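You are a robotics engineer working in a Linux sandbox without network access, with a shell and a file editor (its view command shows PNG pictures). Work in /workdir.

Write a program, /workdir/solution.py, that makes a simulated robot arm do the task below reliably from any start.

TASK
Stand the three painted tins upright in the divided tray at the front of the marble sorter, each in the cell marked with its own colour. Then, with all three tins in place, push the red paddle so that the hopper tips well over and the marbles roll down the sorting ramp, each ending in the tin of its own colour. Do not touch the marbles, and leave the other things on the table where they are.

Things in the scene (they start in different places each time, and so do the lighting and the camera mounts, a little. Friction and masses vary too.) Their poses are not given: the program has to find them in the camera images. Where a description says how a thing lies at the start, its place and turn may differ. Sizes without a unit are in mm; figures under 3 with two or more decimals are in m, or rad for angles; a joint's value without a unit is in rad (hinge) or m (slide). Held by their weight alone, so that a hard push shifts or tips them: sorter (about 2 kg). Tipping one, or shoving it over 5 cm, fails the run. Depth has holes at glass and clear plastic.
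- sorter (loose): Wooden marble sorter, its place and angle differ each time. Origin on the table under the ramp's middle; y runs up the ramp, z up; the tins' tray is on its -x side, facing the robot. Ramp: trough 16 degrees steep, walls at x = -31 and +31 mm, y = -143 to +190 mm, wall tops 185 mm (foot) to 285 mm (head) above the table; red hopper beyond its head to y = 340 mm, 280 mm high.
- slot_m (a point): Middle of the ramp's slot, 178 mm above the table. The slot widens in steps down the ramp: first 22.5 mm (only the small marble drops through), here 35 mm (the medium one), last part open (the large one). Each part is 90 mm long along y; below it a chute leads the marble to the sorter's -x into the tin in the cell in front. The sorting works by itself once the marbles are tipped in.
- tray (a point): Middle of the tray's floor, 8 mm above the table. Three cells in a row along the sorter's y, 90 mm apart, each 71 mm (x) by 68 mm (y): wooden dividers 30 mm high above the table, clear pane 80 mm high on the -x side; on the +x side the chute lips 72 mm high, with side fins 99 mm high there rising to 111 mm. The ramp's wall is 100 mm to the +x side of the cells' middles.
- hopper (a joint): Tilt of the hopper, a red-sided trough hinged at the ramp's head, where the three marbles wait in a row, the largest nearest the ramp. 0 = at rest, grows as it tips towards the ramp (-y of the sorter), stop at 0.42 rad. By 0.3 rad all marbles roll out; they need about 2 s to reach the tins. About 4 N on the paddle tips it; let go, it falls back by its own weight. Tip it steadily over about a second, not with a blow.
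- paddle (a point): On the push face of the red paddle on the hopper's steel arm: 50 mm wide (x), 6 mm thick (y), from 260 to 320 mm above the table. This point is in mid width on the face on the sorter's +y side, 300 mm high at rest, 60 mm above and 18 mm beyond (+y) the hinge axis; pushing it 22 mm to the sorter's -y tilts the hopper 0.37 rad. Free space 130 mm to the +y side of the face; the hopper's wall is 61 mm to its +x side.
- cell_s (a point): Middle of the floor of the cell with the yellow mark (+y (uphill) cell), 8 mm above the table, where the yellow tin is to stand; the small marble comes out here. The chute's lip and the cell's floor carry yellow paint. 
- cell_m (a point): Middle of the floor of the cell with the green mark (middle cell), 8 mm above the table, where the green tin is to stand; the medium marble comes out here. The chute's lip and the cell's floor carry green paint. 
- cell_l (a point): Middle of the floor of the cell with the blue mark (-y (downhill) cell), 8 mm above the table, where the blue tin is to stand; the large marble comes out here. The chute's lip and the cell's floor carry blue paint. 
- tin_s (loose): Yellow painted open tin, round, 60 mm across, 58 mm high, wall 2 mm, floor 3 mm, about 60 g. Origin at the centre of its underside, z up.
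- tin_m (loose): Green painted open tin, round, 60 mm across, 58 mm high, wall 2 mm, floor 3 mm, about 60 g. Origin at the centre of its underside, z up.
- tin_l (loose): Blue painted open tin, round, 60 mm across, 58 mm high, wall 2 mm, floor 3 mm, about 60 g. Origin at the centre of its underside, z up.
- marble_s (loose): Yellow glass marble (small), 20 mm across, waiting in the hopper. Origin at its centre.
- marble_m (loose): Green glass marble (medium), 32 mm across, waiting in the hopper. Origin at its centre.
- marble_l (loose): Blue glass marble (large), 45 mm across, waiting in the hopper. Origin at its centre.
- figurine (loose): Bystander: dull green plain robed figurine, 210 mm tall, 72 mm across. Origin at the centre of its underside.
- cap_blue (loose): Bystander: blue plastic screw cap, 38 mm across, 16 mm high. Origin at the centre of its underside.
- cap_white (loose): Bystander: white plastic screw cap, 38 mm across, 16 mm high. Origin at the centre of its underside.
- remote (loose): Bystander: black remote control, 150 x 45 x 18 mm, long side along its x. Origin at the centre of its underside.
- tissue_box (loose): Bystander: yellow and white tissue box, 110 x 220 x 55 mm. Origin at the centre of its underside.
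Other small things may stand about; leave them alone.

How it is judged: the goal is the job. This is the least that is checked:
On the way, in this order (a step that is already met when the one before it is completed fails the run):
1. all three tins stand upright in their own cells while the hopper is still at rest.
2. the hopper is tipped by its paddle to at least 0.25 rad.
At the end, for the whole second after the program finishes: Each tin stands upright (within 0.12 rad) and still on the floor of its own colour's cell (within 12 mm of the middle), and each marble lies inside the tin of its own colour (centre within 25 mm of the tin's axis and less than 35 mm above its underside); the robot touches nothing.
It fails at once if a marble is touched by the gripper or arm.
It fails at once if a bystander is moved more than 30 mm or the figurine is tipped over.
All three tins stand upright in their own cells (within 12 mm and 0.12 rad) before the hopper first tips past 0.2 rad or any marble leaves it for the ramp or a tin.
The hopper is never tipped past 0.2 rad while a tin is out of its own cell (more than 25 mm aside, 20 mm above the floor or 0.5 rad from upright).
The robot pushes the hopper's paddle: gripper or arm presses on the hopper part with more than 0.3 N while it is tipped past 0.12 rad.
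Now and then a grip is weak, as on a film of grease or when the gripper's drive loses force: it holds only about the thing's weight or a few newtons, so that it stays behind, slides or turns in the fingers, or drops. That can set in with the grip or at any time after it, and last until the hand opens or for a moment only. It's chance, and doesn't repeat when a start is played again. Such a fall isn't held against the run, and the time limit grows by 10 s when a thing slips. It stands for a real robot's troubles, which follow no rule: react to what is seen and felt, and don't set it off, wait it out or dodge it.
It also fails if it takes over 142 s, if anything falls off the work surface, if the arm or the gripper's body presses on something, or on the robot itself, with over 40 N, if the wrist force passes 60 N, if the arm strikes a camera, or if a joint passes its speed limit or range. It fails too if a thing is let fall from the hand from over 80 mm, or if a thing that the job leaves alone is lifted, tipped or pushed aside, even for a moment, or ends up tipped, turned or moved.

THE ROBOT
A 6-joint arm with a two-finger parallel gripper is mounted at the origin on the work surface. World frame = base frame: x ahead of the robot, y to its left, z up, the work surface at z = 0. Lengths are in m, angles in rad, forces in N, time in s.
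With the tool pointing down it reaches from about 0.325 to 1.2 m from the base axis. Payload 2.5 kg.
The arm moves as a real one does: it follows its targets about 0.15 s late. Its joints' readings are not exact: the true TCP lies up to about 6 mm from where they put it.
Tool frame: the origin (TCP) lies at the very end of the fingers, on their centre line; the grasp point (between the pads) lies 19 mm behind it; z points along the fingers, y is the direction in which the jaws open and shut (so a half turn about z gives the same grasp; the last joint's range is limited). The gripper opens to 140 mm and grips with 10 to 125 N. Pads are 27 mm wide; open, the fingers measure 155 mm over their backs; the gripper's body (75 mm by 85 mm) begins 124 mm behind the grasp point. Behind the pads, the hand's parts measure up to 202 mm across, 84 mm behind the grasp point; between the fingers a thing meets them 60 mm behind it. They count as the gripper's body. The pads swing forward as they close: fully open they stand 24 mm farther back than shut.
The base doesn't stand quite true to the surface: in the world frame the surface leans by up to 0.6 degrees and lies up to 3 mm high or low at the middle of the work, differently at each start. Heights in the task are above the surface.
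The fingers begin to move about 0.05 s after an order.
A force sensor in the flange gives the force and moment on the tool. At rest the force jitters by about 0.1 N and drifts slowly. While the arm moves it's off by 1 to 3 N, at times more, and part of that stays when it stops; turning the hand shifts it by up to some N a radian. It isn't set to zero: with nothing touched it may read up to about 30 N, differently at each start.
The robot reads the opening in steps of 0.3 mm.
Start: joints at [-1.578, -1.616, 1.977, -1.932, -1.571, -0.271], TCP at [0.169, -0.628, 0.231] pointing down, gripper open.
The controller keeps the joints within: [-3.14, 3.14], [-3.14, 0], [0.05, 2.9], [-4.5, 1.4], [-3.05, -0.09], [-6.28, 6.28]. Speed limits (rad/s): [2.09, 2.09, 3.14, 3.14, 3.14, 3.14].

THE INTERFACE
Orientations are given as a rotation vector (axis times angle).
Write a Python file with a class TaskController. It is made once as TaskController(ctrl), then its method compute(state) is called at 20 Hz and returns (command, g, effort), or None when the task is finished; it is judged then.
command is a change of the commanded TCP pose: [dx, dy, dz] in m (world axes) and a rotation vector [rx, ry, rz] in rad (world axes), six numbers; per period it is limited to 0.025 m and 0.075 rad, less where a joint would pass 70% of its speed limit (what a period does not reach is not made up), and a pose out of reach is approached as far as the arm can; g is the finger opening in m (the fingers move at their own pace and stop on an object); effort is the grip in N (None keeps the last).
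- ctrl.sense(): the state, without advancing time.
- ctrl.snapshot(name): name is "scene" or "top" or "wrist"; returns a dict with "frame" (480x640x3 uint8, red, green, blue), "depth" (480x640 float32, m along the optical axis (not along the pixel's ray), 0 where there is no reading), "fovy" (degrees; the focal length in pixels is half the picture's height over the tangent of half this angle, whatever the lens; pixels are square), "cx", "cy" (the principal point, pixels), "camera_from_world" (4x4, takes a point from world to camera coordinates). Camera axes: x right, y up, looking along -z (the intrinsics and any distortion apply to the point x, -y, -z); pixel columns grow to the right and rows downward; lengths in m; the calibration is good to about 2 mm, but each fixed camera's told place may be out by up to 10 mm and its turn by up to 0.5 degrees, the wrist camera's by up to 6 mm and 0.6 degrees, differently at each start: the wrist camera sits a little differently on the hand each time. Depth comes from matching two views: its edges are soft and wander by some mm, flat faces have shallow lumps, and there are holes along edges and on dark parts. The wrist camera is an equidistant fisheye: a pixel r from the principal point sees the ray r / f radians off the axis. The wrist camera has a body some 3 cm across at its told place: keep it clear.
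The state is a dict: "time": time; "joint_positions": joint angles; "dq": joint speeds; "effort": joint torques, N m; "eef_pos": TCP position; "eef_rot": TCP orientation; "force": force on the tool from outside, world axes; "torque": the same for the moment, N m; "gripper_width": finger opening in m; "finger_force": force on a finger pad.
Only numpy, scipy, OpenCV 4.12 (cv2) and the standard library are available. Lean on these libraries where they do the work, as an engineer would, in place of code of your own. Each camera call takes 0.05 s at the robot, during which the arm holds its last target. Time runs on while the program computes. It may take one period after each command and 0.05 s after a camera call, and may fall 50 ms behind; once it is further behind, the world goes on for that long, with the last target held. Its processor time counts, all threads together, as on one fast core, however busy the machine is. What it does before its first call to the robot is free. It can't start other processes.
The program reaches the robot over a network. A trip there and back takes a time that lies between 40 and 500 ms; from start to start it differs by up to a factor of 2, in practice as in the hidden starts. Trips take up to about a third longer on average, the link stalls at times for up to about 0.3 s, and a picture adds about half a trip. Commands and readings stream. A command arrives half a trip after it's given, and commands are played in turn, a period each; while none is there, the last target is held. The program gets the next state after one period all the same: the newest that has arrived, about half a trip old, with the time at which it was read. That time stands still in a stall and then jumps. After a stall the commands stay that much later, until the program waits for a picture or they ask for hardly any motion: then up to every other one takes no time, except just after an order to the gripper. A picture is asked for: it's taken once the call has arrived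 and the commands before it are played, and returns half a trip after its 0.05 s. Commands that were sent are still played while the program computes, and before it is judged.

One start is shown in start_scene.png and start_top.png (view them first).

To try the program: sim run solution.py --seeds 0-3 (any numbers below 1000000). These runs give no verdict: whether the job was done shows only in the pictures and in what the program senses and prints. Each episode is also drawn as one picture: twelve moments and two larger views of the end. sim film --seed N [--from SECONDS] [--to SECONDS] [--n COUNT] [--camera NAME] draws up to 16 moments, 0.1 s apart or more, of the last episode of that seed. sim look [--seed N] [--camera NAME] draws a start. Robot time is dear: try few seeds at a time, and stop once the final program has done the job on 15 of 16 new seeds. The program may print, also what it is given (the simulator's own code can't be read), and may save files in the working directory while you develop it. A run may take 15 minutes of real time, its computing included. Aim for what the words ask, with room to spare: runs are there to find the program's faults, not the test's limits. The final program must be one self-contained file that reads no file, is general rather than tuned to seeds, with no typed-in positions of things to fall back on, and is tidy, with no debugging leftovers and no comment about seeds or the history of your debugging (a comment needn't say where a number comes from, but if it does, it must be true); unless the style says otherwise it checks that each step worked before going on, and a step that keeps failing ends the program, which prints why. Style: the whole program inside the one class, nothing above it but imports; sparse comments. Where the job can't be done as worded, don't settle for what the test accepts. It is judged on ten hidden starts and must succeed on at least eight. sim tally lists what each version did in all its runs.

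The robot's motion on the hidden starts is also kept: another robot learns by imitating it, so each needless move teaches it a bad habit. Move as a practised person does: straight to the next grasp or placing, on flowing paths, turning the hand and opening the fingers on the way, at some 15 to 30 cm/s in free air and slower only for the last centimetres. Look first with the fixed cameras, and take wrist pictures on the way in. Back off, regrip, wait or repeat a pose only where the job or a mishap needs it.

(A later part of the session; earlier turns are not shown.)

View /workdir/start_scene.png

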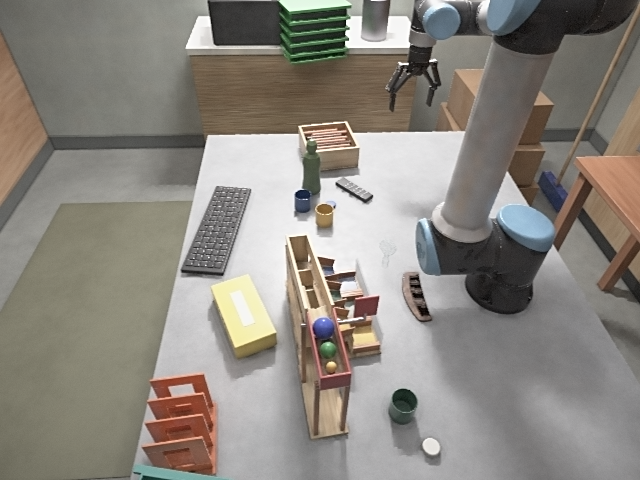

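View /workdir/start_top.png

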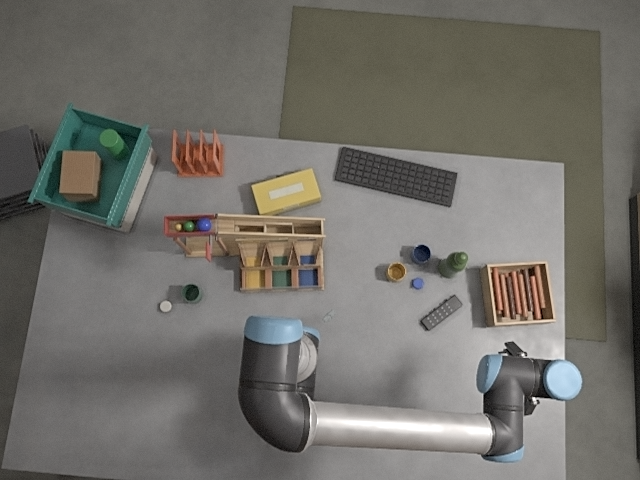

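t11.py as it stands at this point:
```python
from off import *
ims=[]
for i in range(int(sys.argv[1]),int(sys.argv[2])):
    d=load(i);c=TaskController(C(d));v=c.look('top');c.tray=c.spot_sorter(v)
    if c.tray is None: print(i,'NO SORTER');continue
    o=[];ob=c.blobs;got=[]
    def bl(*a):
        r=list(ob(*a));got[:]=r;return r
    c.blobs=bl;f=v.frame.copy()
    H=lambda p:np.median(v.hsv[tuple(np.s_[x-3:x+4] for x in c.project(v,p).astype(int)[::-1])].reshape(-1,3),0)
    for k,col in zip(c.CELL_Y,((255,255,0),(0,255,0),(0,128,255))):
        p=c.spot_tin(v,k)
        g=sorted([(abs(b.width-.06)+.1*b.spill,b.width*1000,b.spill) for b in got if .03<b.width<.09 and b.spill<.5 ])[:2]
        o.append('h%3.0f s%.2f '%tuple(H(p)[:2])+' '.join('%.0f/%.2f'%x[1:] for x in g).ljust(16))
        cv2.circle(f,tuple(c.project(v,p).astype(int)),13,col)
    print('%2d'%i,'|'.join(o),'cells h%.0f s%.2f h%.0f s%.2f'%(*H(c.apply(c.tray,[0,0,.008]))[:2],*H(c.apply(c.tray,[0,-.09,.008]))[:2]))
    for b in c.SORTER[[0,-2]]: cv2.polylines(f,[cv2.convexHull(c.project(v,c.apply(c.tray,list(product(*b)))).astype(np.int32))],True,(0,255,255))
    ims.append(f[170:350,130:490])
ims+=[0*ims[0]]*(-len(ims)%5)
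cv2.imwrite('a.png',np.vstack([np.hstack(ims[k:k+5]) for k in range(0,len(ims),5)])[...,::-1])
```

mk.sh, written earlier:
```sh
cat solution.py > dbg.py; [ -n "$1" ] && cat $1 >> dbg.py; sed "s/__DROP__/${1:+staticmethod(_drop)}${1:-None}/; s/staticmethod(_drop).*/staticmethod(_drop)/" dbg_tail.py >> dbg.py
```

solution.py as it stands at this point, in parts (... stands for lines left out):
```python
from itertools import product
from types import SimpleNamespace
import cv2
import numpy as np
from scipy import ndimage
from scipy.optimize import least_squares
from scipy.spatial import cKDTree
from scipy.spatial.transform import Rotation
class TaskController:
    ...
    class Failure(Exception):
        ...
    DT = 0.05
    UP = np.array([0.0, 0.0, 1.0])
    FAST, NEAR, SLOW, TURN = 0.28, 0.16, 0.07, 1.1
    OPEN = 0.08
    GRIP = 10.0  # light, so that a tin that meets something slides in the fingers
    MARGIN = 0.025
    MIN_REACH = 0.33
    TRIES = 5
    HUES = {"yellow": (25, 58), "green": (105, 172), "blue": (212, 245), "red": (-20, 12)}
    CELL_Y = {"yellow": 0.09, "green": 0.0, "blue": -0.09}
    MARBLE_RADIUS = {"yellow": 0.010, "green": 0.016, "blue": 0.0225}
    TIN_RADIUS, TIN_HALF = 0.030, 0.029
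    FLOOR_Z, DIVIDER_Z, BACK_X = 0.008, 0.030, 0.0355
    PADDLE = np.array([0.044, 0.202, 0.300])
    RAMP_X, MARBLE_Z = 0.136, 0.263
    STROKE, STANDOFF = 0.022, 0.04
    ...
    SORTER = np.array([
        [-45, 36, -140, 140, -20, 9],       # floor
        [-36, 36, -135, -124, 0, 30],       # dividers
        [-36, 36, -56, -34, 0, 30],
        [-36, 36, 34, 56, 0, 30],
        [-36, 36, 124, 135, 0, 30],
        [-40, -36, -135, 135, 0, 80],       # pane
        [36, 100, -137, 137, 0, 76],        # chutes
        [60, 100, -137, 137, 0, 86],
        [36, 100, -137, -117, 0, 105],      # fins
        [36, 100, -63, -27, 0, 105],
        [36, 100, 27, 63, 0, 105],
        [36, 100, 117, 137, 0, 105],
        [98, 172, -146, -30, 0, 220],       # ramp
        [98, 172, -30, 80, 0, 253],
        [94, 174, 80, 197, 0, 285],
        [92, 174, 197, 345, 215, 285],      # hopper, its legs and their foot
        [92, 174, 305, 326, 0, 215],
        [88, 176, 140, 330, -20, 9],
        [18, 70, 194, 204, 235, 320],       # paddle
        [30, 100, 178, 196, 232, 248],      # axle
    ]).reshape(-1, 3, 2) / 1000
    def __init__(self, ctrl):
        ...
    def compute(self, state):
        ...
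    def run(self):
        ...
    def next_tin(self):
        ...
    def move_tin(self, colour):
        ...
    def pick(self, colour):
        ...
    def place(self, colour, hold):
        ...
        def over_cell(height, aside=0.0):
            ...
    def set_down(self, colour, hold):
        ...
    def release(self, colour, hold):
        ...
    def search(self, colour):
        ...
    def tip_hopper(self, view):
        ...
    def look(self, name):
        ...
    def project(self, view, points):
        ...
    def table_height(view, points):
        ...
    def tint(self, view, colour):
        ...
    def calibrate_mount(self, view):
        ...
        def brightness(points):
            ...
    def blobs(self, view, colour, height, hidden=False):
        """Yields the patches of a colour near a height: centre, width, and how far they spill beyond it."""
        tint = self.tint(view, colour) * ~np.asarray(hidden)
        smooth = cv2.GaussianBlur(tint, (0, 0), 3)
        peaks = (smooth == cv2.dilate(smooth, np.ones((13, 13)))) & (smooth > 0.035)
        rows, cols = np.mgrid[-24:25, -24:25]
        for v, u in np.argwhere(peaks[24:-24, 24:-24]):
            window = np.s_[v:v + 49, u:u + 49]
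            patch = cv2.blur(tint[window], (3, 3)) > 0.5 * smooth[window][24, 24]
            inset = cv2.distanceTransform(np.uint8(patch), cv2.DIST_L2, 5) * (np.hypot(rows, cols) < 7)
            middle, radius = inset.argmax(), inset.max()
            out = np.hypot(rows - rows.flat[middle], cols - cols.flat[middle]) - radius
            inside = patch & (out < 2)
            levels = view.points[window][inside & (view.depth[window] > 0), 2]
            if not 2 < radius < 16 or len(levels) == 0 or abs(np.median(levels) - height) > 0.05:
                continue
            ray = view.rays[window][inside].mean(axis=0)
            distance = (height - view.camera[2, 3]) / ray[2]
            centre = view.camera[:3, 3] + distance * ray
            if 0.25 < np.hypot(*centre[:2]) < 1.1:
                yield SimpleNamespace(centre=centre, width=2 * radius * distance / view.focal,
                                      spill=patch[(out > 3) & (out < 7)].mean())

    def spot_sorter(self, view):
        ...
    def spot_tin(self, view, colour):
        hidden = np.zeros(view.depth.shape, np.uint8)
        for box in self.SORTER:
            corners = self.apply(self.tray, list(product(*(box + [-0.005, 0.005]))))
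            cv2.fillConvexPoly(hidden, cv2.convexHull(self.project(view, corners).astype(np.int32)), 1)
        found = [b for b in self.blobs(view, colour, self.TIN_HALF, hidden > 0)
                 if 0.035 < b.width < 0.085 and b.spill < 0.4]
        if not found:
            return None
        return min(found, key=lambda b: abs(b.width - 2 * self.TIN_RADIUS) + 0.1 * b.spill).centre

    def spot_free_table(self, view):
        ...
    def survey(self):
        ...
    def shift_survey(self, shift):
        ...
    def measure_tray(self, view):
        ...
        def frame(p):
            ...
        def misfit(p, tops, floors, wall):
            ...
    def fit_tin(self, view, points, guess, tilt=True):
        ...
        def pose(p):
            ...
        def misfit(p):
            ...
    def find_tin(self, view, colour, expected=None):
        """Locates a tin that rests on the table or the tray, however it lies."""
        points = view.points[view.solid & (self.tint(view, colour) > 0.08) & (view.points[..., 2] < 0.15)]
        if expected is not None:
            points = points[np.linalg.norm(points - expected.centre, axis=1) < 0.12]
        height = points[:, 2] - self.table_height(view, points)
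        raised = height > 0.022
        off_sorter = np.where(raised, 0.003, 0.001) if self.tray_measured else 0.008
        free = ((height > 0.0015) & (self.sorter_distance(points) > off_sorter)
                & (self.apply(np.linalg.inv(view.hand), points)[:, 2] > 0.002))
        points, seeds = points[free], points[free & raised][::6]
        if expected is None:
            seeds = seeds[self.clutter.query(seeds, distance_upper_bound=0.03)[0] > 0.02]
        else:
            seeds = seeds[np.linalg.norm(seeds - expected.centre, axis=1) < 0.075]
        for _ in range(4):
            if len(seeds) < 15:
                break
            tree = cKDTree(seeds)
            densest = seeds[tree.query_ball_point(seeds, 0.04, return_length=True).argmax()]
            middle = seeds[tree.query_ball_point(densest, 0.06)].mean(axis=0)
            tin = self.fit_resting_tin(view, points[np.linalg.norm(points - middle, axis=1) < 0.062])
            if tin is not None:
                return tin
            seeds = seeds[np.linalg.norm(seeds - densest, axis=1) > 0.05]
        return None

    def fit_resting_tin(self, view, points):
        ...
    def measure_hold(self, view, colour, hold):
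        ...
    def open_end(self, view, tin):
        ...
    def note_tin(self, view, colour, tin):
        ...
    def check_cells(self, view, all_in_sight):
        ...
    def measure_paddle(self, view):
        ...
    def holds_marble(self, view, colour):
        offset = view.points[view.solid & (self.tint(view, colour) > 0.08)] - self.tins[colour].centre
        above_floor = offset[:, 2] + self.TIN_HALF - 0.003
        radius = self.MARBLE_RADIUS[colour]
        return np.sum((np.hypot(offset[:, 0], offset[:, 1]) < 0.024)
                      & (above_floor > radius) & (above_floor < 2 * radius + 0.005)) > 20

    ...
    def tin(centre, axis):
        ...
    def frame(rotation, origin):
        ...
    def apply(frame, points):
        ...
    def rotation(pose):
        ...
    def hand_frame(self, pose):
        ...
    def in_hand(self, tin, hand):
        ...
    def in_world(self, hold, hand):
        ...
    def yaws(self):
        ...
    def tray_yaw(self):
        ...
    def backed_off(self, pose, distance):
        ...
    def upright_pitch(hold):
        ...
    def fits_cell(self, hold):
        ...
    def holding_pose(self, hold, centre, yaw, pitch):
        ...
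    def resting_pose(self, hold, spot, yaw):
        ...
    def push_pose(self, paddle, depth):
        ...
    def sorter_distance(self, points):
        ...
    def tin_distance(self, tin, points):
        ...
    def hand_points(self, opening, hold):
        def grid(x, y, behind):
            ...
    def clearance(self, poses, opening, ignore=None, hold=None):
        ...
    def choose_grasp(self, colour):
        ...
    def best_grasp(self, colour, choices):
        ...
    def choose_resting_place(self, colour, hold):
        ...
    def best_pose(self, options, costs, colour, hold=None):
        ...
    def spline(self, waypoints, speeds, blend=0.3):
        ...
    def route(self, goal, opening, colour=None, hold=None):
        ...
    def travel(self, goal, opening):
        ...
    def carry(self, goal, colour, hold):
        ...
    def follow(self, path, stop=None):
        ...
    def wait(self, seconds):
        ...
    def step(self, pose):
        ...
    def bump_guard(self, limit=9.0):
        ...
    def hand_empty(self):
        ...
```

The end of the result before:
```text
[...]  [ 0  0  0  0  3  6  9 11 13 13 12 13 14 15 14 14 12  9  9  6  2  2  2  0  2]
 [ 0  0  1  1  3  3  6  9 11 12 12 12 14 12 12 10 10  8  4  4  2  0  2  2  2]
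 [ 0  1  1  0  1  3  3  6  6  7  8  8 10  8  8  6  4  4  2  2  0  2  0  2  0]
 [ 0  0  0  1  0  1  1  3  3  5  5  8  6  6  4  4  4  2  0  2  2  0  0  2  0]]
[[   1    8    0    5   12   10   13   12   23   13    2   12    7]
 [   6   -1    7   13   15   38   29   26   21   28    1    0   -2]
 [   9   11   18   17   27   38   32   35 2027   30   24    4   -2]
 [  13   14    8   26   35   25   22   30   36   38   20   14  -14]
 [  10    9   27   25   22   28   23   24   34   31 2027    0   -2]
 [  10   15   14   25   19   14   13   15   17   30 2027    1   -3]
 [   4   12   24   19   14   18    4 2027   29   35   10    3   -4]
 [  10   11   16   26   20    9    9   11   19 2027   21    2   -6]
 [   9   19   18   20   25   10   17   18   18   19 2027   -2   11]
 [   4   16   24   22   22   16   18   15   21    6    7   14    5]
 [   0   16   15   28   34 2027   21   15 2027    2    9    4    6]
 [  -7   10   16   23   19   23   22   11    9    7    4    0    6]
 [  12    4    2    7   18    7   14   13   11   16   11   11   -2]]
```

```bash
cd /workdir; python3 - <<'E'
s=open('solution.py').read()
s=s.replace("tint = self.tint(view, colour) * ~np.asarray(hidden)","tint = self.tint(view, colour) * view.hsv[..., 2] * ~np.asarray(hidden)").replace("(smooth > 0.035)","(smooth > 0.025)")
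open('solution.py','w').write(s)
E
python3 t11.py 0 40
```

```text
 0 h 39 s0.57 62/0.00 56/0.14 |h141 s0.24 64/0.00         |h226 s0.46 63/0.00 38/0.00  cells h140 s0.19 h222 s0.41
 1 h 45 s0.55 62/0.00 35/0.04 |h142 s0.32 63/0.01         |h222 s0.62 57/0.07 39/0.00  cells h137 s0.23 h218 s0.40
 2 h 32 s0.63 64/0.00 60/0.35 |h141 s0.27 67/0.01 44/0.45 |h226 s0.46 65/0.00 38/0.00  cells h143 s0.24 h222 s0.42
 3 h 32 s0.59 61/0.00 61/0.19 |h141 s0.27 61/0.00         |h224 s0.48 63/0.00 38/0.00  cells h138 s0.20 h221 s0.38
 4 h 35 s0.58 60/0.00 61/0.35 |h140 s0.24 66/0.00         |h223 s0.51 61/0.00 38/0.00  cells h137 s0.18 h221 s0.36
 5 h 43 s0.61 60/0.00 59/0.25 |h143 s0.32 62/0.00         |h226 s0.51 62/0.00 38/0.00  cells h137 s0.23 h221 s0.44
 6 h 34 s0.45 63/0.00 53/0.19 |h140 s0.11 67/0.00         |h225 s0.35 63/0.00 40/0.00  cells h137 s0.15 h224 s0.29
 7 h 37 s0.59 62/0.00 60/0.37 |h144 s0.24 64/0.00         |h224 s0.53 65/0.00 38/0.00  cells h142 s0.20 h219 s0.41
 8 h 38 s0.60 60/0.00 37/0.00 |h139 s0.26 62/0.00         |h224 s0.45 63/0.00 38/0.00  cells h140 s0.20 h221 s0.39
 9 h 35 s0.60 60/0.00 60/0.22 |h150 s0.30 63/0.00         |h225 s0.50 64/0.00 39/0.00  cells h148 s0.22 h221 s0.43
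10 h 42 s0.53 61/0.01 54/0.17 |h141 s0.19 68/0.00 35/0.01 |h227 s0.30 64/0.00 38/0.00  cells h138 s0.18 h221 s0.37
11 h 33 s0.59 63/0.00 47/0.22 |h150 s0.21 59/0.00         |h227 s0.57 59/0.01 41/0.00  cells h154 s0.20 h223 s0.43
12 h 36 s0.60 62/0.00 61/0.18 |h144 s0.27 61/0.00         |h225 s0.49 62/0.00 38/0.00  cells h137 s0.19 h222 s0.37
13 h 35 s0.43 60/0.00 57/0.20 |h142 s0.19 65/0.00         |h229 s0.34 63/0.01 41/0.00  cells h136 s0.19 h224 s0.35
14 h 36 s0.56 60/0.00 59/0.20 |h146 s0.29 59/0.00         |h224 s0.56 63/0.00 38/0.00  cells h146 s0.21 h221 s0.43
15 h 39 s0.43 63/0.00 57/0.36 |h148 s0.15 60/0.00         |h225 s0.31 54/0.00 40/0.00  cells h147 s0.16 h226 s0.29
16 h 36 s0.57 61/0.00 39/0.10 |h145 s0.29 59/0.00         |h227 s0.48 63/0.00 41/0.00  cells h140 s0.20 h225 s0.41
17 h 33 s0.43 64/0.00 48/0.18 |h147 s0.08 71/0.00         |h227 s0.24 67/0.00 67/0.00  cells h143 s0.16 h222 s0.33
18 h 39 s0.59 63/0.00 61/0.27 |h144 s0.31 64/0.00         |h224 s0.49 60/0.00 39/0.00  cells h142 s0.20 h224 s0.37
19 h 33 s0.47 62/0.01 62/0.35 |h142 s0.33 34/0.00 46/0.13 |h227 s0.40 64/0.00 38/0.00  cells h144 s0.18 h222 s0.38
20 h 36 s0.34 64/0.00 49/0.17 |h146 s0.30 63/0.01         |h233 s0.12 67/0.00 39/0.00  cells h145 s0.24 h219 s0.43
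21 h 34 s0.49 60/0.00 41/0.11 |h139 s0.20 64/0.00         |h226 s0.33 64/0.00 40/0.00  cells h138 s0.18 h222 s0.37
22 h 35 s0.59 64/0.00 34/0.00 |h139 s0.24 64/0.00         |h223 s0.40 62/0.00 38/0.00  cells h135 s0.21 h220 s0.37
23 h 37 s0.61 60/0.00 38/0.00 |h146 s0.23 64/0.00         |h224 s0.44 64/0.00 39/0.00  cells h146 s0.22 h221 s0.39
24 h 38 s0.57 63/0.00 59/0.35 |h144 s0.26 63/0.00         |h226 s0.25 64/0.00 37/0.00  cells h143 s0.20 h220 s0.37
25 h 35 s0.45 64/0.00 61/0.37 |h134 s0.11 63/0.00         |h225 s0.24 64/0.09 40/0.00  cells h136 s0.17 h221 s0.33
26 h 31 s0.51 64/0.00 58/0.17 |h144 s0.16 65/0.00         |h225 s0.40 66/0.00 38/0.00  cells h142 s0.21 h221 s0.37
27 h 33 s0.61 62/0.00 61/0.21 |h140 s0.29 67/0.00         |h223 s0.51 64/0.00 39/0.00  cells h139 s0.23 h219 s0.39
28 h 35 s0.62 62/0.00 60/0.38 |h148 s0.28 61/0.00         |h226 s0.40 67/0.00 38/0.00  cells h146 s0.21 h223 s0.37
29 h 33 s0.64 63/0.00 60/0.26 |h139 s0.25 66/0.00         |h226 s0.43 64/0.00 38/0.00  cells h139 s0.21 h219 s0.42
30 h 34 s0.51 62/0.00 60/0.14 |h146 s0.21 64/0.00         |h225 s0.49 64/0.00 39/0.00  cells h135 s0.14 h224 s0.35
31 h 41 s0.62 63/0.00 63/0.15 |h143 s0.31 63/0.01 34/0.02 |h224 s0.54 64/0.00 39/0.00  cells h141 s0.23 h217 s0.43
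32 h 37 s0.63 61/0.00 38/0.00 |h141 s0.25 65/0.00 34/0.03 |h220 s0.48 61/0.00 38/0.00  cells h142 s0.24 h216 s0.42
33 h 42 s0.56 62/0.00 64/0.28 |h146 s0.23 66/0.00         |h224 s0.43 66/0.00 38/0.00  cells h149 s0.21 h219 s0.43
34 h 38 s0.40 64/0.00 42/0.18 |h145 s0.10 66/0.00         |h224 s0.26 65/0.00 38/0.00  cells h135 s0.15 h221 s0.31
35 h 31 s0.43 63/0.00 52/0.25 |h132 s0.09 70/0.00 70/0.00 |h226 s0.26 66/0.00 66/0.00  cells h142 s0.16 h225 s0.31
36 h 32 s0.50 63/0.00 60/0.35 |h138 s0.19 62/0.00         |h226 s0.34 67/0.00 38/0.00  cells h142 s0.18 h223 s0.39
37 h 35 s0.58 63/0.00 59/0.35 |h143 s0.25 65/0.00         |h224 s0.51 65/0.00 39/0.00  cells h141 s0.22 h220 s0.37
38 h 33 s0.47 63/0.00 52/0.18 |h144 s0.19 65/0.00         |h228 s0.29 63/0.00 38/0.00  cells h123 s0.14 h222 s0.37
39 h 32 s0.63 59/0.00 61/0.13 |h149 s0.22 61/0.00         |h226 s0.44 64/0.00 38/0.00  cells h151 s0.21 h222 s0.40
```

```bash
cd /workdir; python3 - <<'E'
s=open('solution.py').read()
s=s.replace("* view.hsv[..., 2] *","* np.sqrt(view.hsv[..., 2]) *").replace("(smooth > 0.025)","(smooth > 0.03)").replace("+ 0.1 * b.spill","+ 0.2 * b.spill")
s=s.replace("points = view.points[view.solid & (self.tint(view, colour) > 0.08) & (view.points[..., 2] < 0.15)]","points = view.points[view.solid & (self.tint(view, colour) > 0.05) & (view.points[..., 2] < 0.15)]")
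s=s.replace("patch = cv2.blur(tint[window], (3, 3)) > 0.5 * smooth[window][24, 24]","patch = cv2.blur(tint[window], (3, 3)) > 0.45 * smooth[window][24, 24]")
open('solution.py','w').write(s)
E
python3 t11.py 0 40 | cut -c1-90
```

View /workdir/a.png

```text
 0 h 39 s0.57 59/0.00 57/0.16 |h141 s0.24 60/0.00         |h226 s0.46 60/0.00 41/0.00  cel
 1 h 45 s0.55 63/0.00 35/0.05 |h142 s0.32 60/0.00         |h222 s0.62 58/0.05 43/0.00  cel
 2 h 32 s0.63 64/0.00 58/0.31 |h141 s0.27 61/0.00         |h226 s0.47 59/0.00 44/0.00  cel
 3 h 32 s0.59 60/0.00 41/0.00 |h141 s0.27 59/0.00 59/0.00 |h225 s0.48 59/0.00 43/0.00  cel
 4 h 35 s0.59 60/0.00 50/0.28 |h140 s0.24 59/0.00         |h223 s0.51 59/0.00 41/0.00  cel
 5 h 43 s0.61 62/0.00 66/0.24 |h142 s0.30 59/0.00         |h226 s0.51 58/0.00 40/0.00  cel
 6 h 34 s0.45 63/0.00 56/0.23 |h140 s0.11 64/0.00         |h225 s0.35 60/0.00 42/0.00  cel
 7 h 37 s0.59 62/0.00 53/0.33 |h144 s0.24 56/0.00         |h224 s0.53 59/0.00 39/0.00  cel
 8 h 38 s0.60 60/0.00 40/0.00 |h139 s0.21 58/0.00         |h224 s0.45 59/0.00 44/0.00  cel
 9 h 35 s0.60 60/0.00 64/0.21 |h150 s0.30 59/0.00         |h225 s0.50 59/0.00 40/0.00  cel
10 h 42 s0.53 65/0.00 54/0.22 |h141 s0.19 62/0.00 35/0.00 |h227 s0.30 64/0.00 43/0.00  cel
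11 h 33 s0.58 60/0.00 49/0.24 |h150 s0.23 57/0.00         |h227 s0.55 59/0.00 44/0.00  cel
12 h 36 s0.60 62/0.00 66/0.17 |h144 s0.29 58/0.00         |h225 s0.49 59/0.00 43/0.00  cel
13 h 35 s0.43 64/0.00 61/0.21 |h142 s0.19 64/0.00 30/0.36 |h229 s0.34 63/0.00 44/0.00  cel
14 h 36 s0.56 60/0.00 63/0.22 |h146 s0.32 55/0.01         |h224 s0.56 61/0.00 41/0.00  cel
15 h 39 s0.43 67/0.00 54/0.27 |h148 s0.15 60/0.00         |h226 s0.30 59/0.00 44/0.00  cel
16 h 36 s0.57 64/0.00 41/0.08 |h145 s0.27 57/0.00         |h227 s0.48 62/0.00 44/0.00  cel
17 h 33 s0.43 64/0.00 49/0.18 |h147 s0.09 66/0.00         |h227 s0.24 66/0.00 39/0.00  cel
18 h 39 s0.59 63/0.00 52/0.27 |h144 s0.31 57/0.00         |h224 s0.49 60/0.00 43/0.00  cel
19 h 33 s0.47 61/0.00 47/0.20 |h142 s0.31 45/0.06 34/0.00 |h227 s0.40 60/0.00 41/0.00  cel
20 h 36 s0.34 63/0.00 55/0.30 |h146 s0.30 59/0.00         |h233 s0.12 67/0.00 41/0.00  cel
21 h 34 s0.49 60/0.00 45/0.10 |h139 s0.20 63/0.00         |h226 s0.34 66/0.00 41/0.00  cel
22 h 35 s0.59 66/0.00 36/0.02 |h139 s0.24 58/0.00         |h224 s0.39 59/0.00 43/0.00  cel
23 h 37 s0.61 63/0.00 41/0.00 |h146 s0.23 59/0.00         |h224 s0.44 60/0.00 41/0.00  cel
24 h 38 s0.57 61/0.00 56/0.29 |h144 s0.29 58/0.00         |h226 s0.25 61/0.00 39/0.00  cel
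25 h 35 s0.45 64/0.00 65/0.39 |h134 s0.11 63/0.00         |h225 s0.24 63/0.06 41/0.04  cel
26 h 31 s0.51 65/0.00 59/0.18 |h144 s0.16 62/0.00         |h224 s0.42 62/0.00 41/0.00  cel
27 h 33 s0.61 62/0.00 39/0.00 |h140 s0.29 58/0.00 34/0.05 |h223 s0.51 60/0.00 40/0.00  cel
28 h 35 s0.62 62/0.00 42/0.17 |h148 s0.28 59/0.00         |h226 s0.40 60/0.00 41/0.00  cel
29 h 33 s0.64 60/0.00 65/0.27 |h139 s0.25 59/0.00 33/0.02 |h226 s0.43 59/0.00 40/0.00  cel
30 h 34 s0.51 63/0.00 63/0.15 |h146 s0.21 60/0.00         |h225 s0.49 60/0.00 41/0.00  cel
31 h 41 s0.63 60/0.00 64/0.16 |h143 s0.31 59/0.00         |h224 s0.54 59/0.00 41/0.00  cel
32 h 37 s0.63 59/0.00 41/0.00 |h139 s0.23 59/0.00         |h220 s0.47 55/0.00 41/0.00  cel
33 h 42 s0.56 63/0.00 58/0.33 |h146 s0.23 60/0.00         |h224 s0.43 62/0.00 40/0.00  cel
34 h 38 s0.40 64/0.00 54/0.28 |h145 s0.10 66/0.00         |h224 s0.26 66/0.00 42/0.00  cel
35 h 31 s0.43 62/0.00 56/0.20 |h132 s0.09 67/0.00         |h226 s0.26 64/0.00 41/0.00  cel
36 h 32 s0.50 63/0.00 66/0.32 |h140 s0.20 60/0.04         |h226 s0.34 63/0.00 42/0.00  cel
37 h 35 s0.58 62/0.00 39/0.04 |h143 s0.27 62/0.00         |h224 s0.51 58/0.00 44/0.00  cel
38 h 33 s0.47 62/0.00 57/0.20 |h144 s0.19 62/0.00         |h228 s0.29 64/0.00 41/0.00  cel
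39 h 32 s0.63 61/0.00 64/0.15 |h149 s0.22 58/0.00         |h226 s0.44 60/0.00 40/0.00  cel
```

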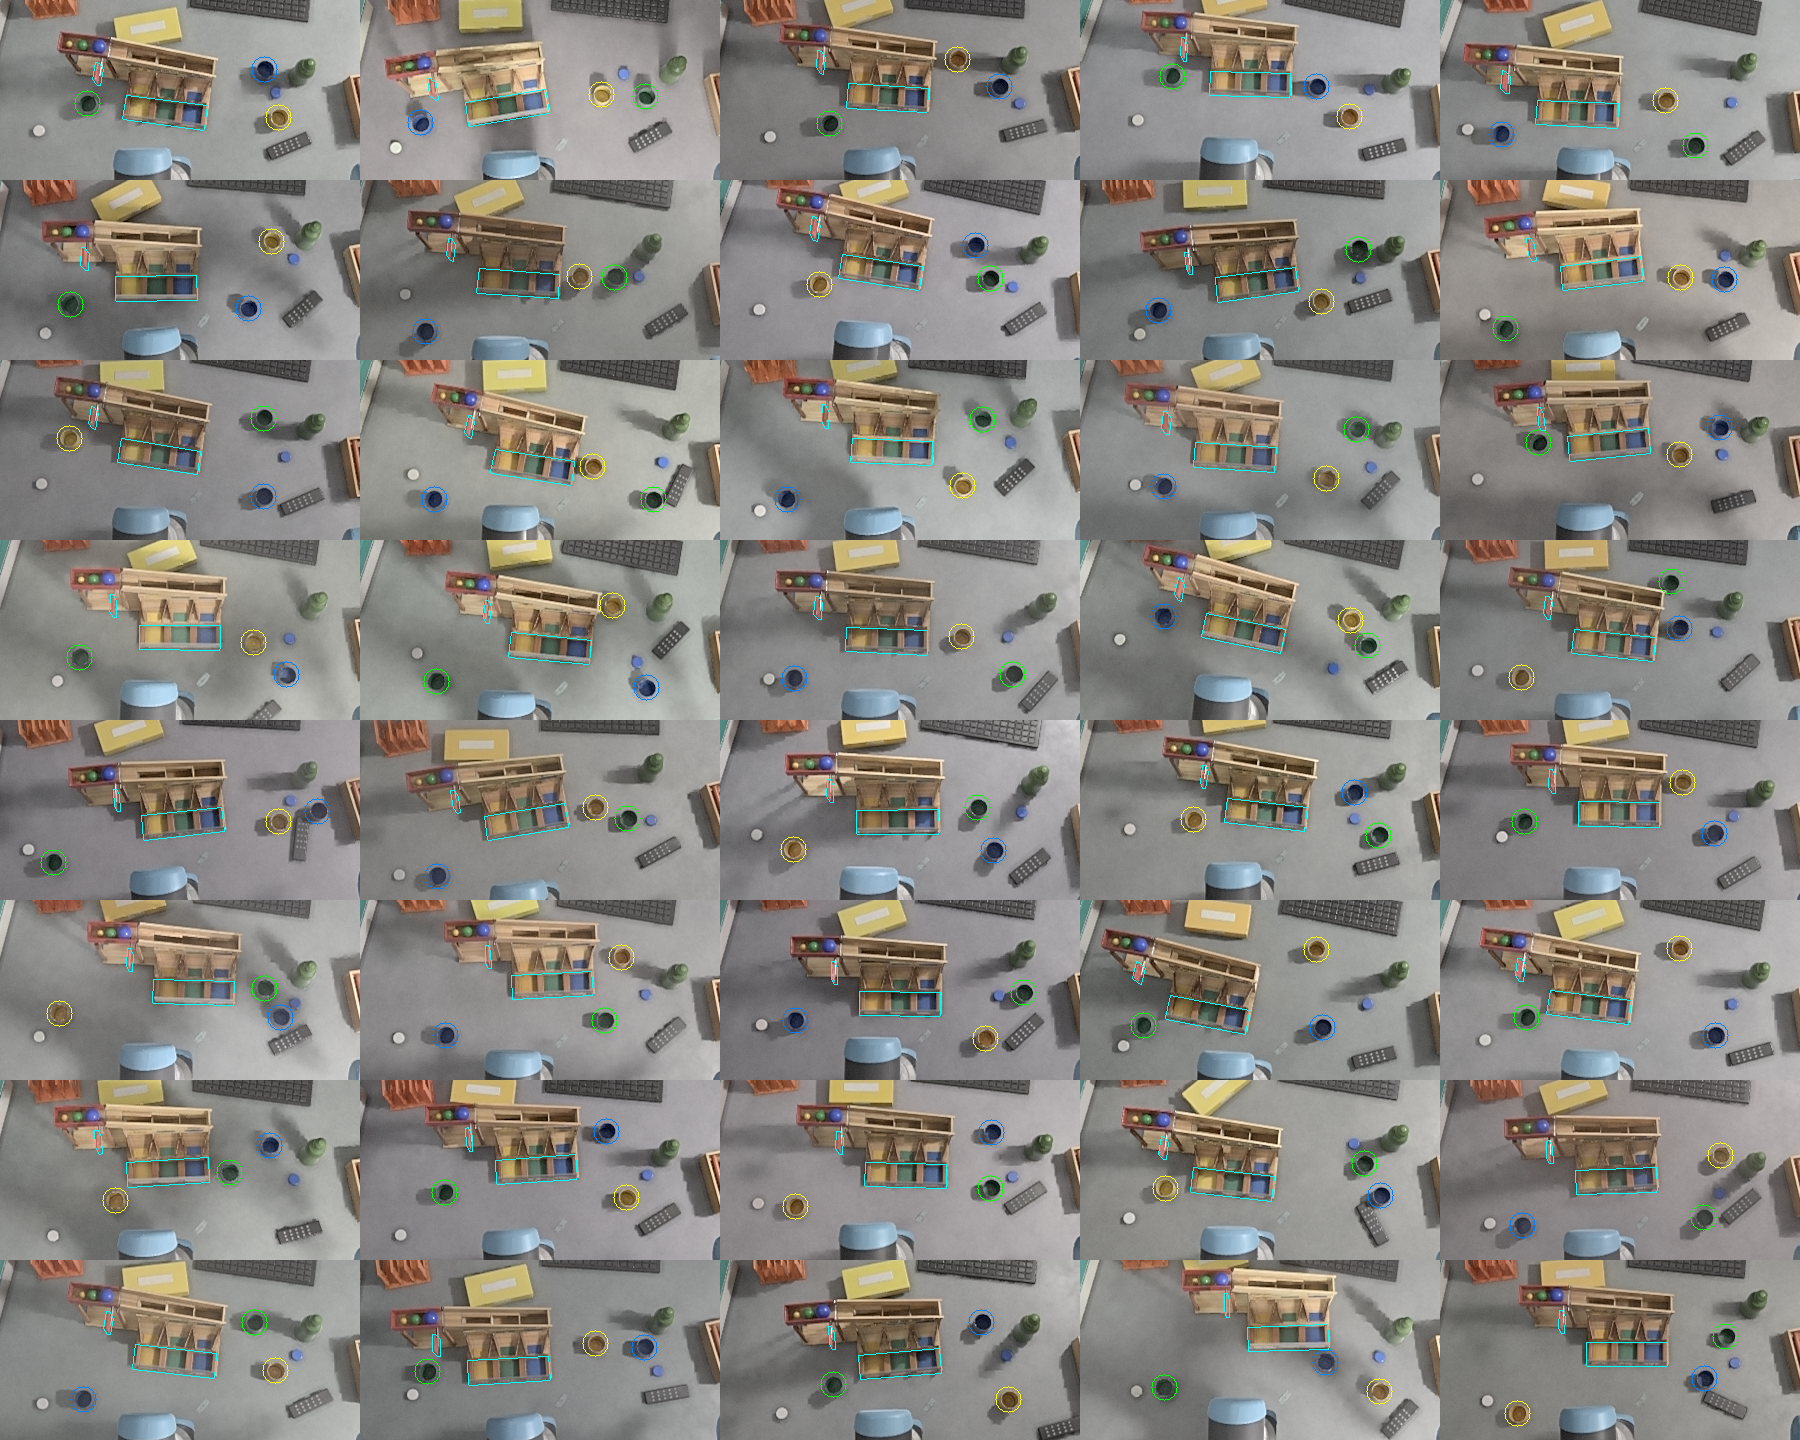

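```bash
cd /workdir; python3 - <<'E'
s=open('solution.py').read()
def rep(a,b):
    global s
    assert s.count(a)==1,a
    s=s.replace(a,b)
rep('''spill=patch[(out > 3) & (out < 7)].mean())''','''spill=patch[(out > 3) & (out < 7)].mean(),
                                      brightness=np.median(view.hsv[window][inside, 2]))''')
rep('''        if not found:
            return None
        return min(found, key=lambda b: abs(b.width - 2 * self.TIN_RADIUS) + 0.2 * b.spill).centre
''','''        # A tin is round, stands alone and, being hollow, is darker than the table.
        misfits = [abs(b.width - 2 * self.TIN_RADIUS) + 0.2 * b.spill + 0.1 * max(b.brightness - 0.95, 0)
                   for b in found]
        return found[np.argmin(misfits)].centre if found else None
''')
rep('''"""Yields the patches of a colour near a height: centre, width, and how far they spill beyond it."""''','''"""Yields the patches of a colour near a height, each as its largest inner circle."""''')
rep('''        return np.sum((np.hypot(offset[:, 0], offset[:, 1]) < 0.024)
                      & (above_floor > radius) & (above_floor < 2 * radius + 0.005)) > 20''','''        inside = ((np.hypot(offset[:, 0], offset[:, 1]) < 0.024)
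                  & (above_floor > radius) & (above_floor < 2 * radius + 0.005))
        return inside.sum() > 1e5 * radius ** 2''')
open('solution.py','w').write(s)
E
OMP_NUM_THREADS=1 python3 t9.py 2>&1| grep -e FAIL -e 'no ' -e '!' | cut -c1-170; cp a.png chk.png
cat solution.py > nopush.py; printf '\n\n_B=TaskController\nclass TaskController(_B):\n    def tip_hopper(s,v):\n        raise s.Failure("test without push")\n' >> nopush.py; sim run nopush.py --seeds 38
sh mk.sh; sim run dbg.py --seeds 15,19,20,25 | grep -v -e marble\ [ygb] | sed "s/[]()',[]//g"; sim tally | tail -4
```

```text
2 [ 4.8 -0.6 -0.9] 0.42/0.23/48 0.48/0.17/28!0.3 0.33/0.15/34 0.54/0.18/40 0.22/0.12/33 0.30/0.15/24 0.50/0.30/25
19 [ 1.5  3.6 -0.3] 0.54/0.23/52 0.26/0.17/21 0.43/0.12/41 0.71/0.32/31!0.2 0.40/0.12/45 0.36/0.15/27 0.44/0.30/36
28 [-2.7  2.4 -2.7] 0.47/0.23/54 0.40/0.18/27 0.38/0.12/38 0.32/0.17/26 0.62/0.21/31 0.82/0.31/61!0.3 0.44/0.30/36
seed 38: ran (30.58 s, 0.38 s of it while the program computed)
  peaks (forces smoothed over 0.04 s; joint_speed as a share of its limit): {'wrist_N': 5.01, 'joint_speed': 0.47}
  printed:
    Stopped: test without push
seed 38 drawn, picture: /workdir/pics/film_65_38.png
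1 run
seed 15: ran 35.91 s 0.35 s of it while the program computed
  peaks forces smoothed over 0.04 s; joint_speed as a share of its limit: {wrist_N: 7.38 joint_speed: 0.44}
  printed:
      4.6 find blue tray -0.1364 -0.3651  0.0223 ax 0. 0. 1. 0.99 3446
      8.7 hold blue 0.0005 0.0002 0.0001 -0.0023 -0.0033 -1.     0.996 0.996 ff 10.5
      8.7 tray shift  0.0064 -0.0045  0.0022 -0.0140
     12.2 find yellow tray -0.0248 -0.2514  0.0286 ax 0. 0. 1. 0.98 3842
     16.3 hold yellow  0.0001  0.0004 -0.0001 -0.0095 -0.0089 -0.9999 0.989 0.989 ff 11.3
     16.3 tray shift  0.0002 -0.002   0.0009 -0.0041
     16.3 find blue tray  0.0004 -0.0901  0.0372 ax 0. 0. 1. 0.97 2564
     20.3 find green tray -0.0871  0.3337  0.0313 ax 0. 0. 1. 0.99 3832
     24.4 hold green  0.0006 -0.      0.0001  0.003   0.0088 -1.     0.993 0.993 ff 10.9
     24.4 tray shift  0.      0.0012 -0.0007 0.0094
     24.4 find blue tray  0.0003 -0.09    0.0372 ax 0. 0. 1. 0.99 2909
     24.4 find yellow tray 0.0019 0.0886 0.0373 ax 0. 0. 1. 0.97 3254
     25.9 route cpu 0.13 len 0.50 direct 0.36 top 0.30
     29.0 find blue tray  0.0016 -0.0942  0.0397 ax 0. 0. 1. 0.98 1073
     29.0 find green tray  0.002  -0.0035  0.0393 ax 0. 0. 1. 0.98 1066
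     29.0 find yellow tray 0.003  0.0855 0.0386 ax 0. 0. 1. 0.81 2135
     29.0 paddle 0.0424 0.2008 0.302 
    Done: each marble lies in the tin of its colour.
    end 33.775
    run_0.0392
seed 19: ran 45.48 s 1.07 s of it while the program computed
  peaks forces smoothed over 0.04 s; joint_speed as a share of its limit: {wrist_N: 6.22 joint_speed: 0.4}
  printed:
      5.1 find blue tray  0.0594 -0.2354  0.0292 ax 0. 0. 1. 0.99 3333
      9.1 hold blue -0.0006  0.0004  0.0007  0.0001 -0.0004 -1.     0.987 0.987 ff 10.5
      9.1 tray shift  0.0025 -0.0016  0.0004 -0.0308
     10.6 route cpu 0.17 len 0.44 direct 0.26 top 0.15
     14.4 find green tray  0.2305 -0.1667  0.0317 ax 0. 0. 1. 1.0 3401
     15.7 route cpu 0.27 len 0.70 direct 0.31 top 0.32
    The green tin slipped from the hand.
     18.1 find green tray  0.2308 -0.1666  0.0326 ax 0. 0. 1. 0.98 1443
     18.1 grasp green yaw 2.50 pitch 0.12 room 0.043 cpu 0.03
     19.8 find green tray  0.2301 -0.1674  0.0319 ax 0. 0. 1. 1.0 4129
     21.2 route cpu 0.33 len 0.70 direct 0.31 top 0.32
     26.4 hold green -0.0003  0.0002  0.0004 -0.1235  0.0035 -0.9923 0.99 0.99 ff 10.7
     26.4 tray shift -0.0014 -0.0007 -0.0002 -0.0012
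     26.4 find blue tray -0.0005 -0.0896  0.0371 ax 0. 0. 1. 0.96 2832
     30.5 find yellow tray -0.1554  0.2939  0.0276 ax 0. 0. 1. 0.99 3771
     34.2 hold yellow -0.0004  0.0003  0.0002 -0.0094 -0.0013 -1.     0.985 0.985 ff 10.2
     34.2 tray shift -0.0003 -0.0004  0.0007 0.0028
     34.2 find blue tray -0.0006 -0.0896  0.037  ax 0. 0. 1. 0.99 2895
     34.2 find green tray -0.0021 -0.0004  0.037  ax 0. 0. 1. 0.96 2457
     35.7 route cpu 0.12 len 0.44 direct 0.31 top 0.30
     38.6 find blue tray -0.001  -0.0894  0.0405 ax 0. 0. 1. 0.95 1361
     38.6 find green tray -0.0042 -0.0017  0.0397 ax 0. 0. 1. 0.96 1177
     38.6 find yellow tray -0.002   0.0901  0.0393 ax 0. 0. 1. 0.82 2102
     38.6 paddle 0.0423 0.1998 0.3008
    Done: each marble lies in the tin of its colour.
    end 43.3417
    run_0.0376
seed 20: ran 34.91 s 0.5 s of it while the program computed
  peaks forces smoothed over 0.04 s; joint_speed as a share of its limit: {wrist_N: 6.38 joint_speed: 0.43}
  printed:
      3.6 find blue tray -0.0174 -0.4438  0.032  ax 0. 0. 1. 0.98 4465
      7.6 hold blue  0.0006 -0.0002  0.0003 -0.1228  0.0038 -0.9924 0.99 0.99 ff 11.1
      7.6 tray shift  0.0055 -0.0106 -0.0046 -0.0132
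     11.2 find yellow tray -0.0366 -0.319   0.029  ax 0. 0. 1. 0.97 3596
     15.2 hold yellow  0.0001 -0.0004 -0.0005 -0.0092  0.0102 -0.9999 0.99 0.99 ff 10.5
     15.2 tray shift -0.0001 -0.0019  0.0009 0.0032
     15.2 find blue tray  0.0001 -0.0907  0.0374 ax 0. 0. 1. 0.98 2880
     19.5 find green tray -0.0961  0.4427  0.0315 ax 0. 0. 1. 0.98 3416
     23.8 hold green  0.0004 -0.0004 -0.0002 -0.0056  0.0167 -0.9998 0.994 0.994 ff 10.2
     23.8 tray shift -0.0001  0.001  -0.0005 -0.0035
     23.8 find blue tray -0.     -0.0907  0.0374 ax 0. 0. 1. 0.98 3008
     23.8 find yellow tray 0.0011 0.089  0.0374 ax 0. 0. 1. 0.96 3394
     25.4 route cpu 0.12 len 0.50 direct 0.36 top 0.30
     28.2 find blue tray  0.0004 -0.0948  0.0396 ax 0. 0. 1. 0.97 1358
     28.2 find green tray  0.0009 -0.0046  0.0383 ax 0. 0. 1. 0.98 1011
     28.2 find yellow tray 0.0027 0.0855 0.0383 ax 0. 0. 1. 0.81 2016
     28.2 paddle 0.0471 0.1978 0.3023
    Done: each marble lies in the tin of its colour.
    end 33.0417
    run_0.0234
seed 25: ran 36.06 s 0.55 s of it while the program computed
  peaks forces smoothed over 0.04 s; joint_speed as a share of its limit: {wrist_N: 7.06 joint_speed: 0.45}
  printed:
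      4.8 find blue tray -0.0821 -0.2925  0.0314 ax 0. 0. 1. 0.97 3737
      8.3 hold blue -0.0004  0.0001  0.0003 -0.024   0.0143 -0.9996 0.974 0.974 ff 10.6
      8.3 tray shift  0.0019 -0.0065 -0.002  -0.0228
     12.0 find green tray  0.014  -0.2395  0.0283 ax 0. 0. 1. 0.99 3549
     15.7 hold green -0.0004 -0.0001  0.0004 -0.0241  0.019  -0.9995 0.989 0.989 ff 10.5
     15.7 tray shift  0.0003 -0.0009  0.0006 0.0108
     15.7 find blue tray -0.0014 -0.0904  0.0371 ax 0. 0. 1. 0.98 2633
     20.4 find yellow tray -0.0937  0.4542  0.0314 ax 0. 0. 1. 0.98 3847
     24.6 hold yellow -0.0004  0.0002  0.0004 -0.0223  0.0119 -0.9997 0.986 0.986 ff 10.4
     24.6 tray shift  0.0009 -0.0004  0.0007 -0.0076
     24.6 find blue tray -0.0009 -0.0896  0.0373 ax 0. 0. 1. 0.98 2522
     24.6 find green tray -0.0007 -0.0013  0.0371 ax 0. 0. 1. 0.98 2375
     26.2 route cpu 0.12 len 0.42 direct 0.31 top 0.30
     29.0 find blue tray -0.0022 -0.0934  0.0413 ax 0. 0. 1. 0.99 1167
     29.0 find green tray -0.0009 -0.0034  0.0405 ax 0. 0. 1. 0.98 1090
     29.0 find yellow tray 0.0007 0.0872 0.0403 ax  0.0269 -0.0501  0.9984 0.8 1099
     29.0 paddle 0.0435 0.2012 0.3014
    Done: each marble lies in the tin of its colour.
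    end 33.9167
    run_0.0483
seed 15 drawn picture: /workdir/pics/film_69_15.png
seed 19 drawn picture: /workdir/pics/film_69_19.png
seed 20 drawn picture: /workdir/pics/film_69_20.png
seed 25 drawn picture: /workdir/pics/film_69_25.png
4 run
version 10, dbg.py: 4 runs, on seeds 6,8-10; peak wrist force 30 N, highest fall 89 mm, largest shift of a thing to be left alone 140 mm
version 11, nopush.py: 1 runs, on seeds 38; peak wrist force 5 N, highest fall 0 mm, largest shift of a thing to be left alone 0 mm
version 12, dbg.py: 4 runs, on seeds 15,19-20,25; peak wrist force 7 N, highest fall 85 mm, largest shift of a thing to be left alone 0 mm
The program as it stands hasn't run.
```

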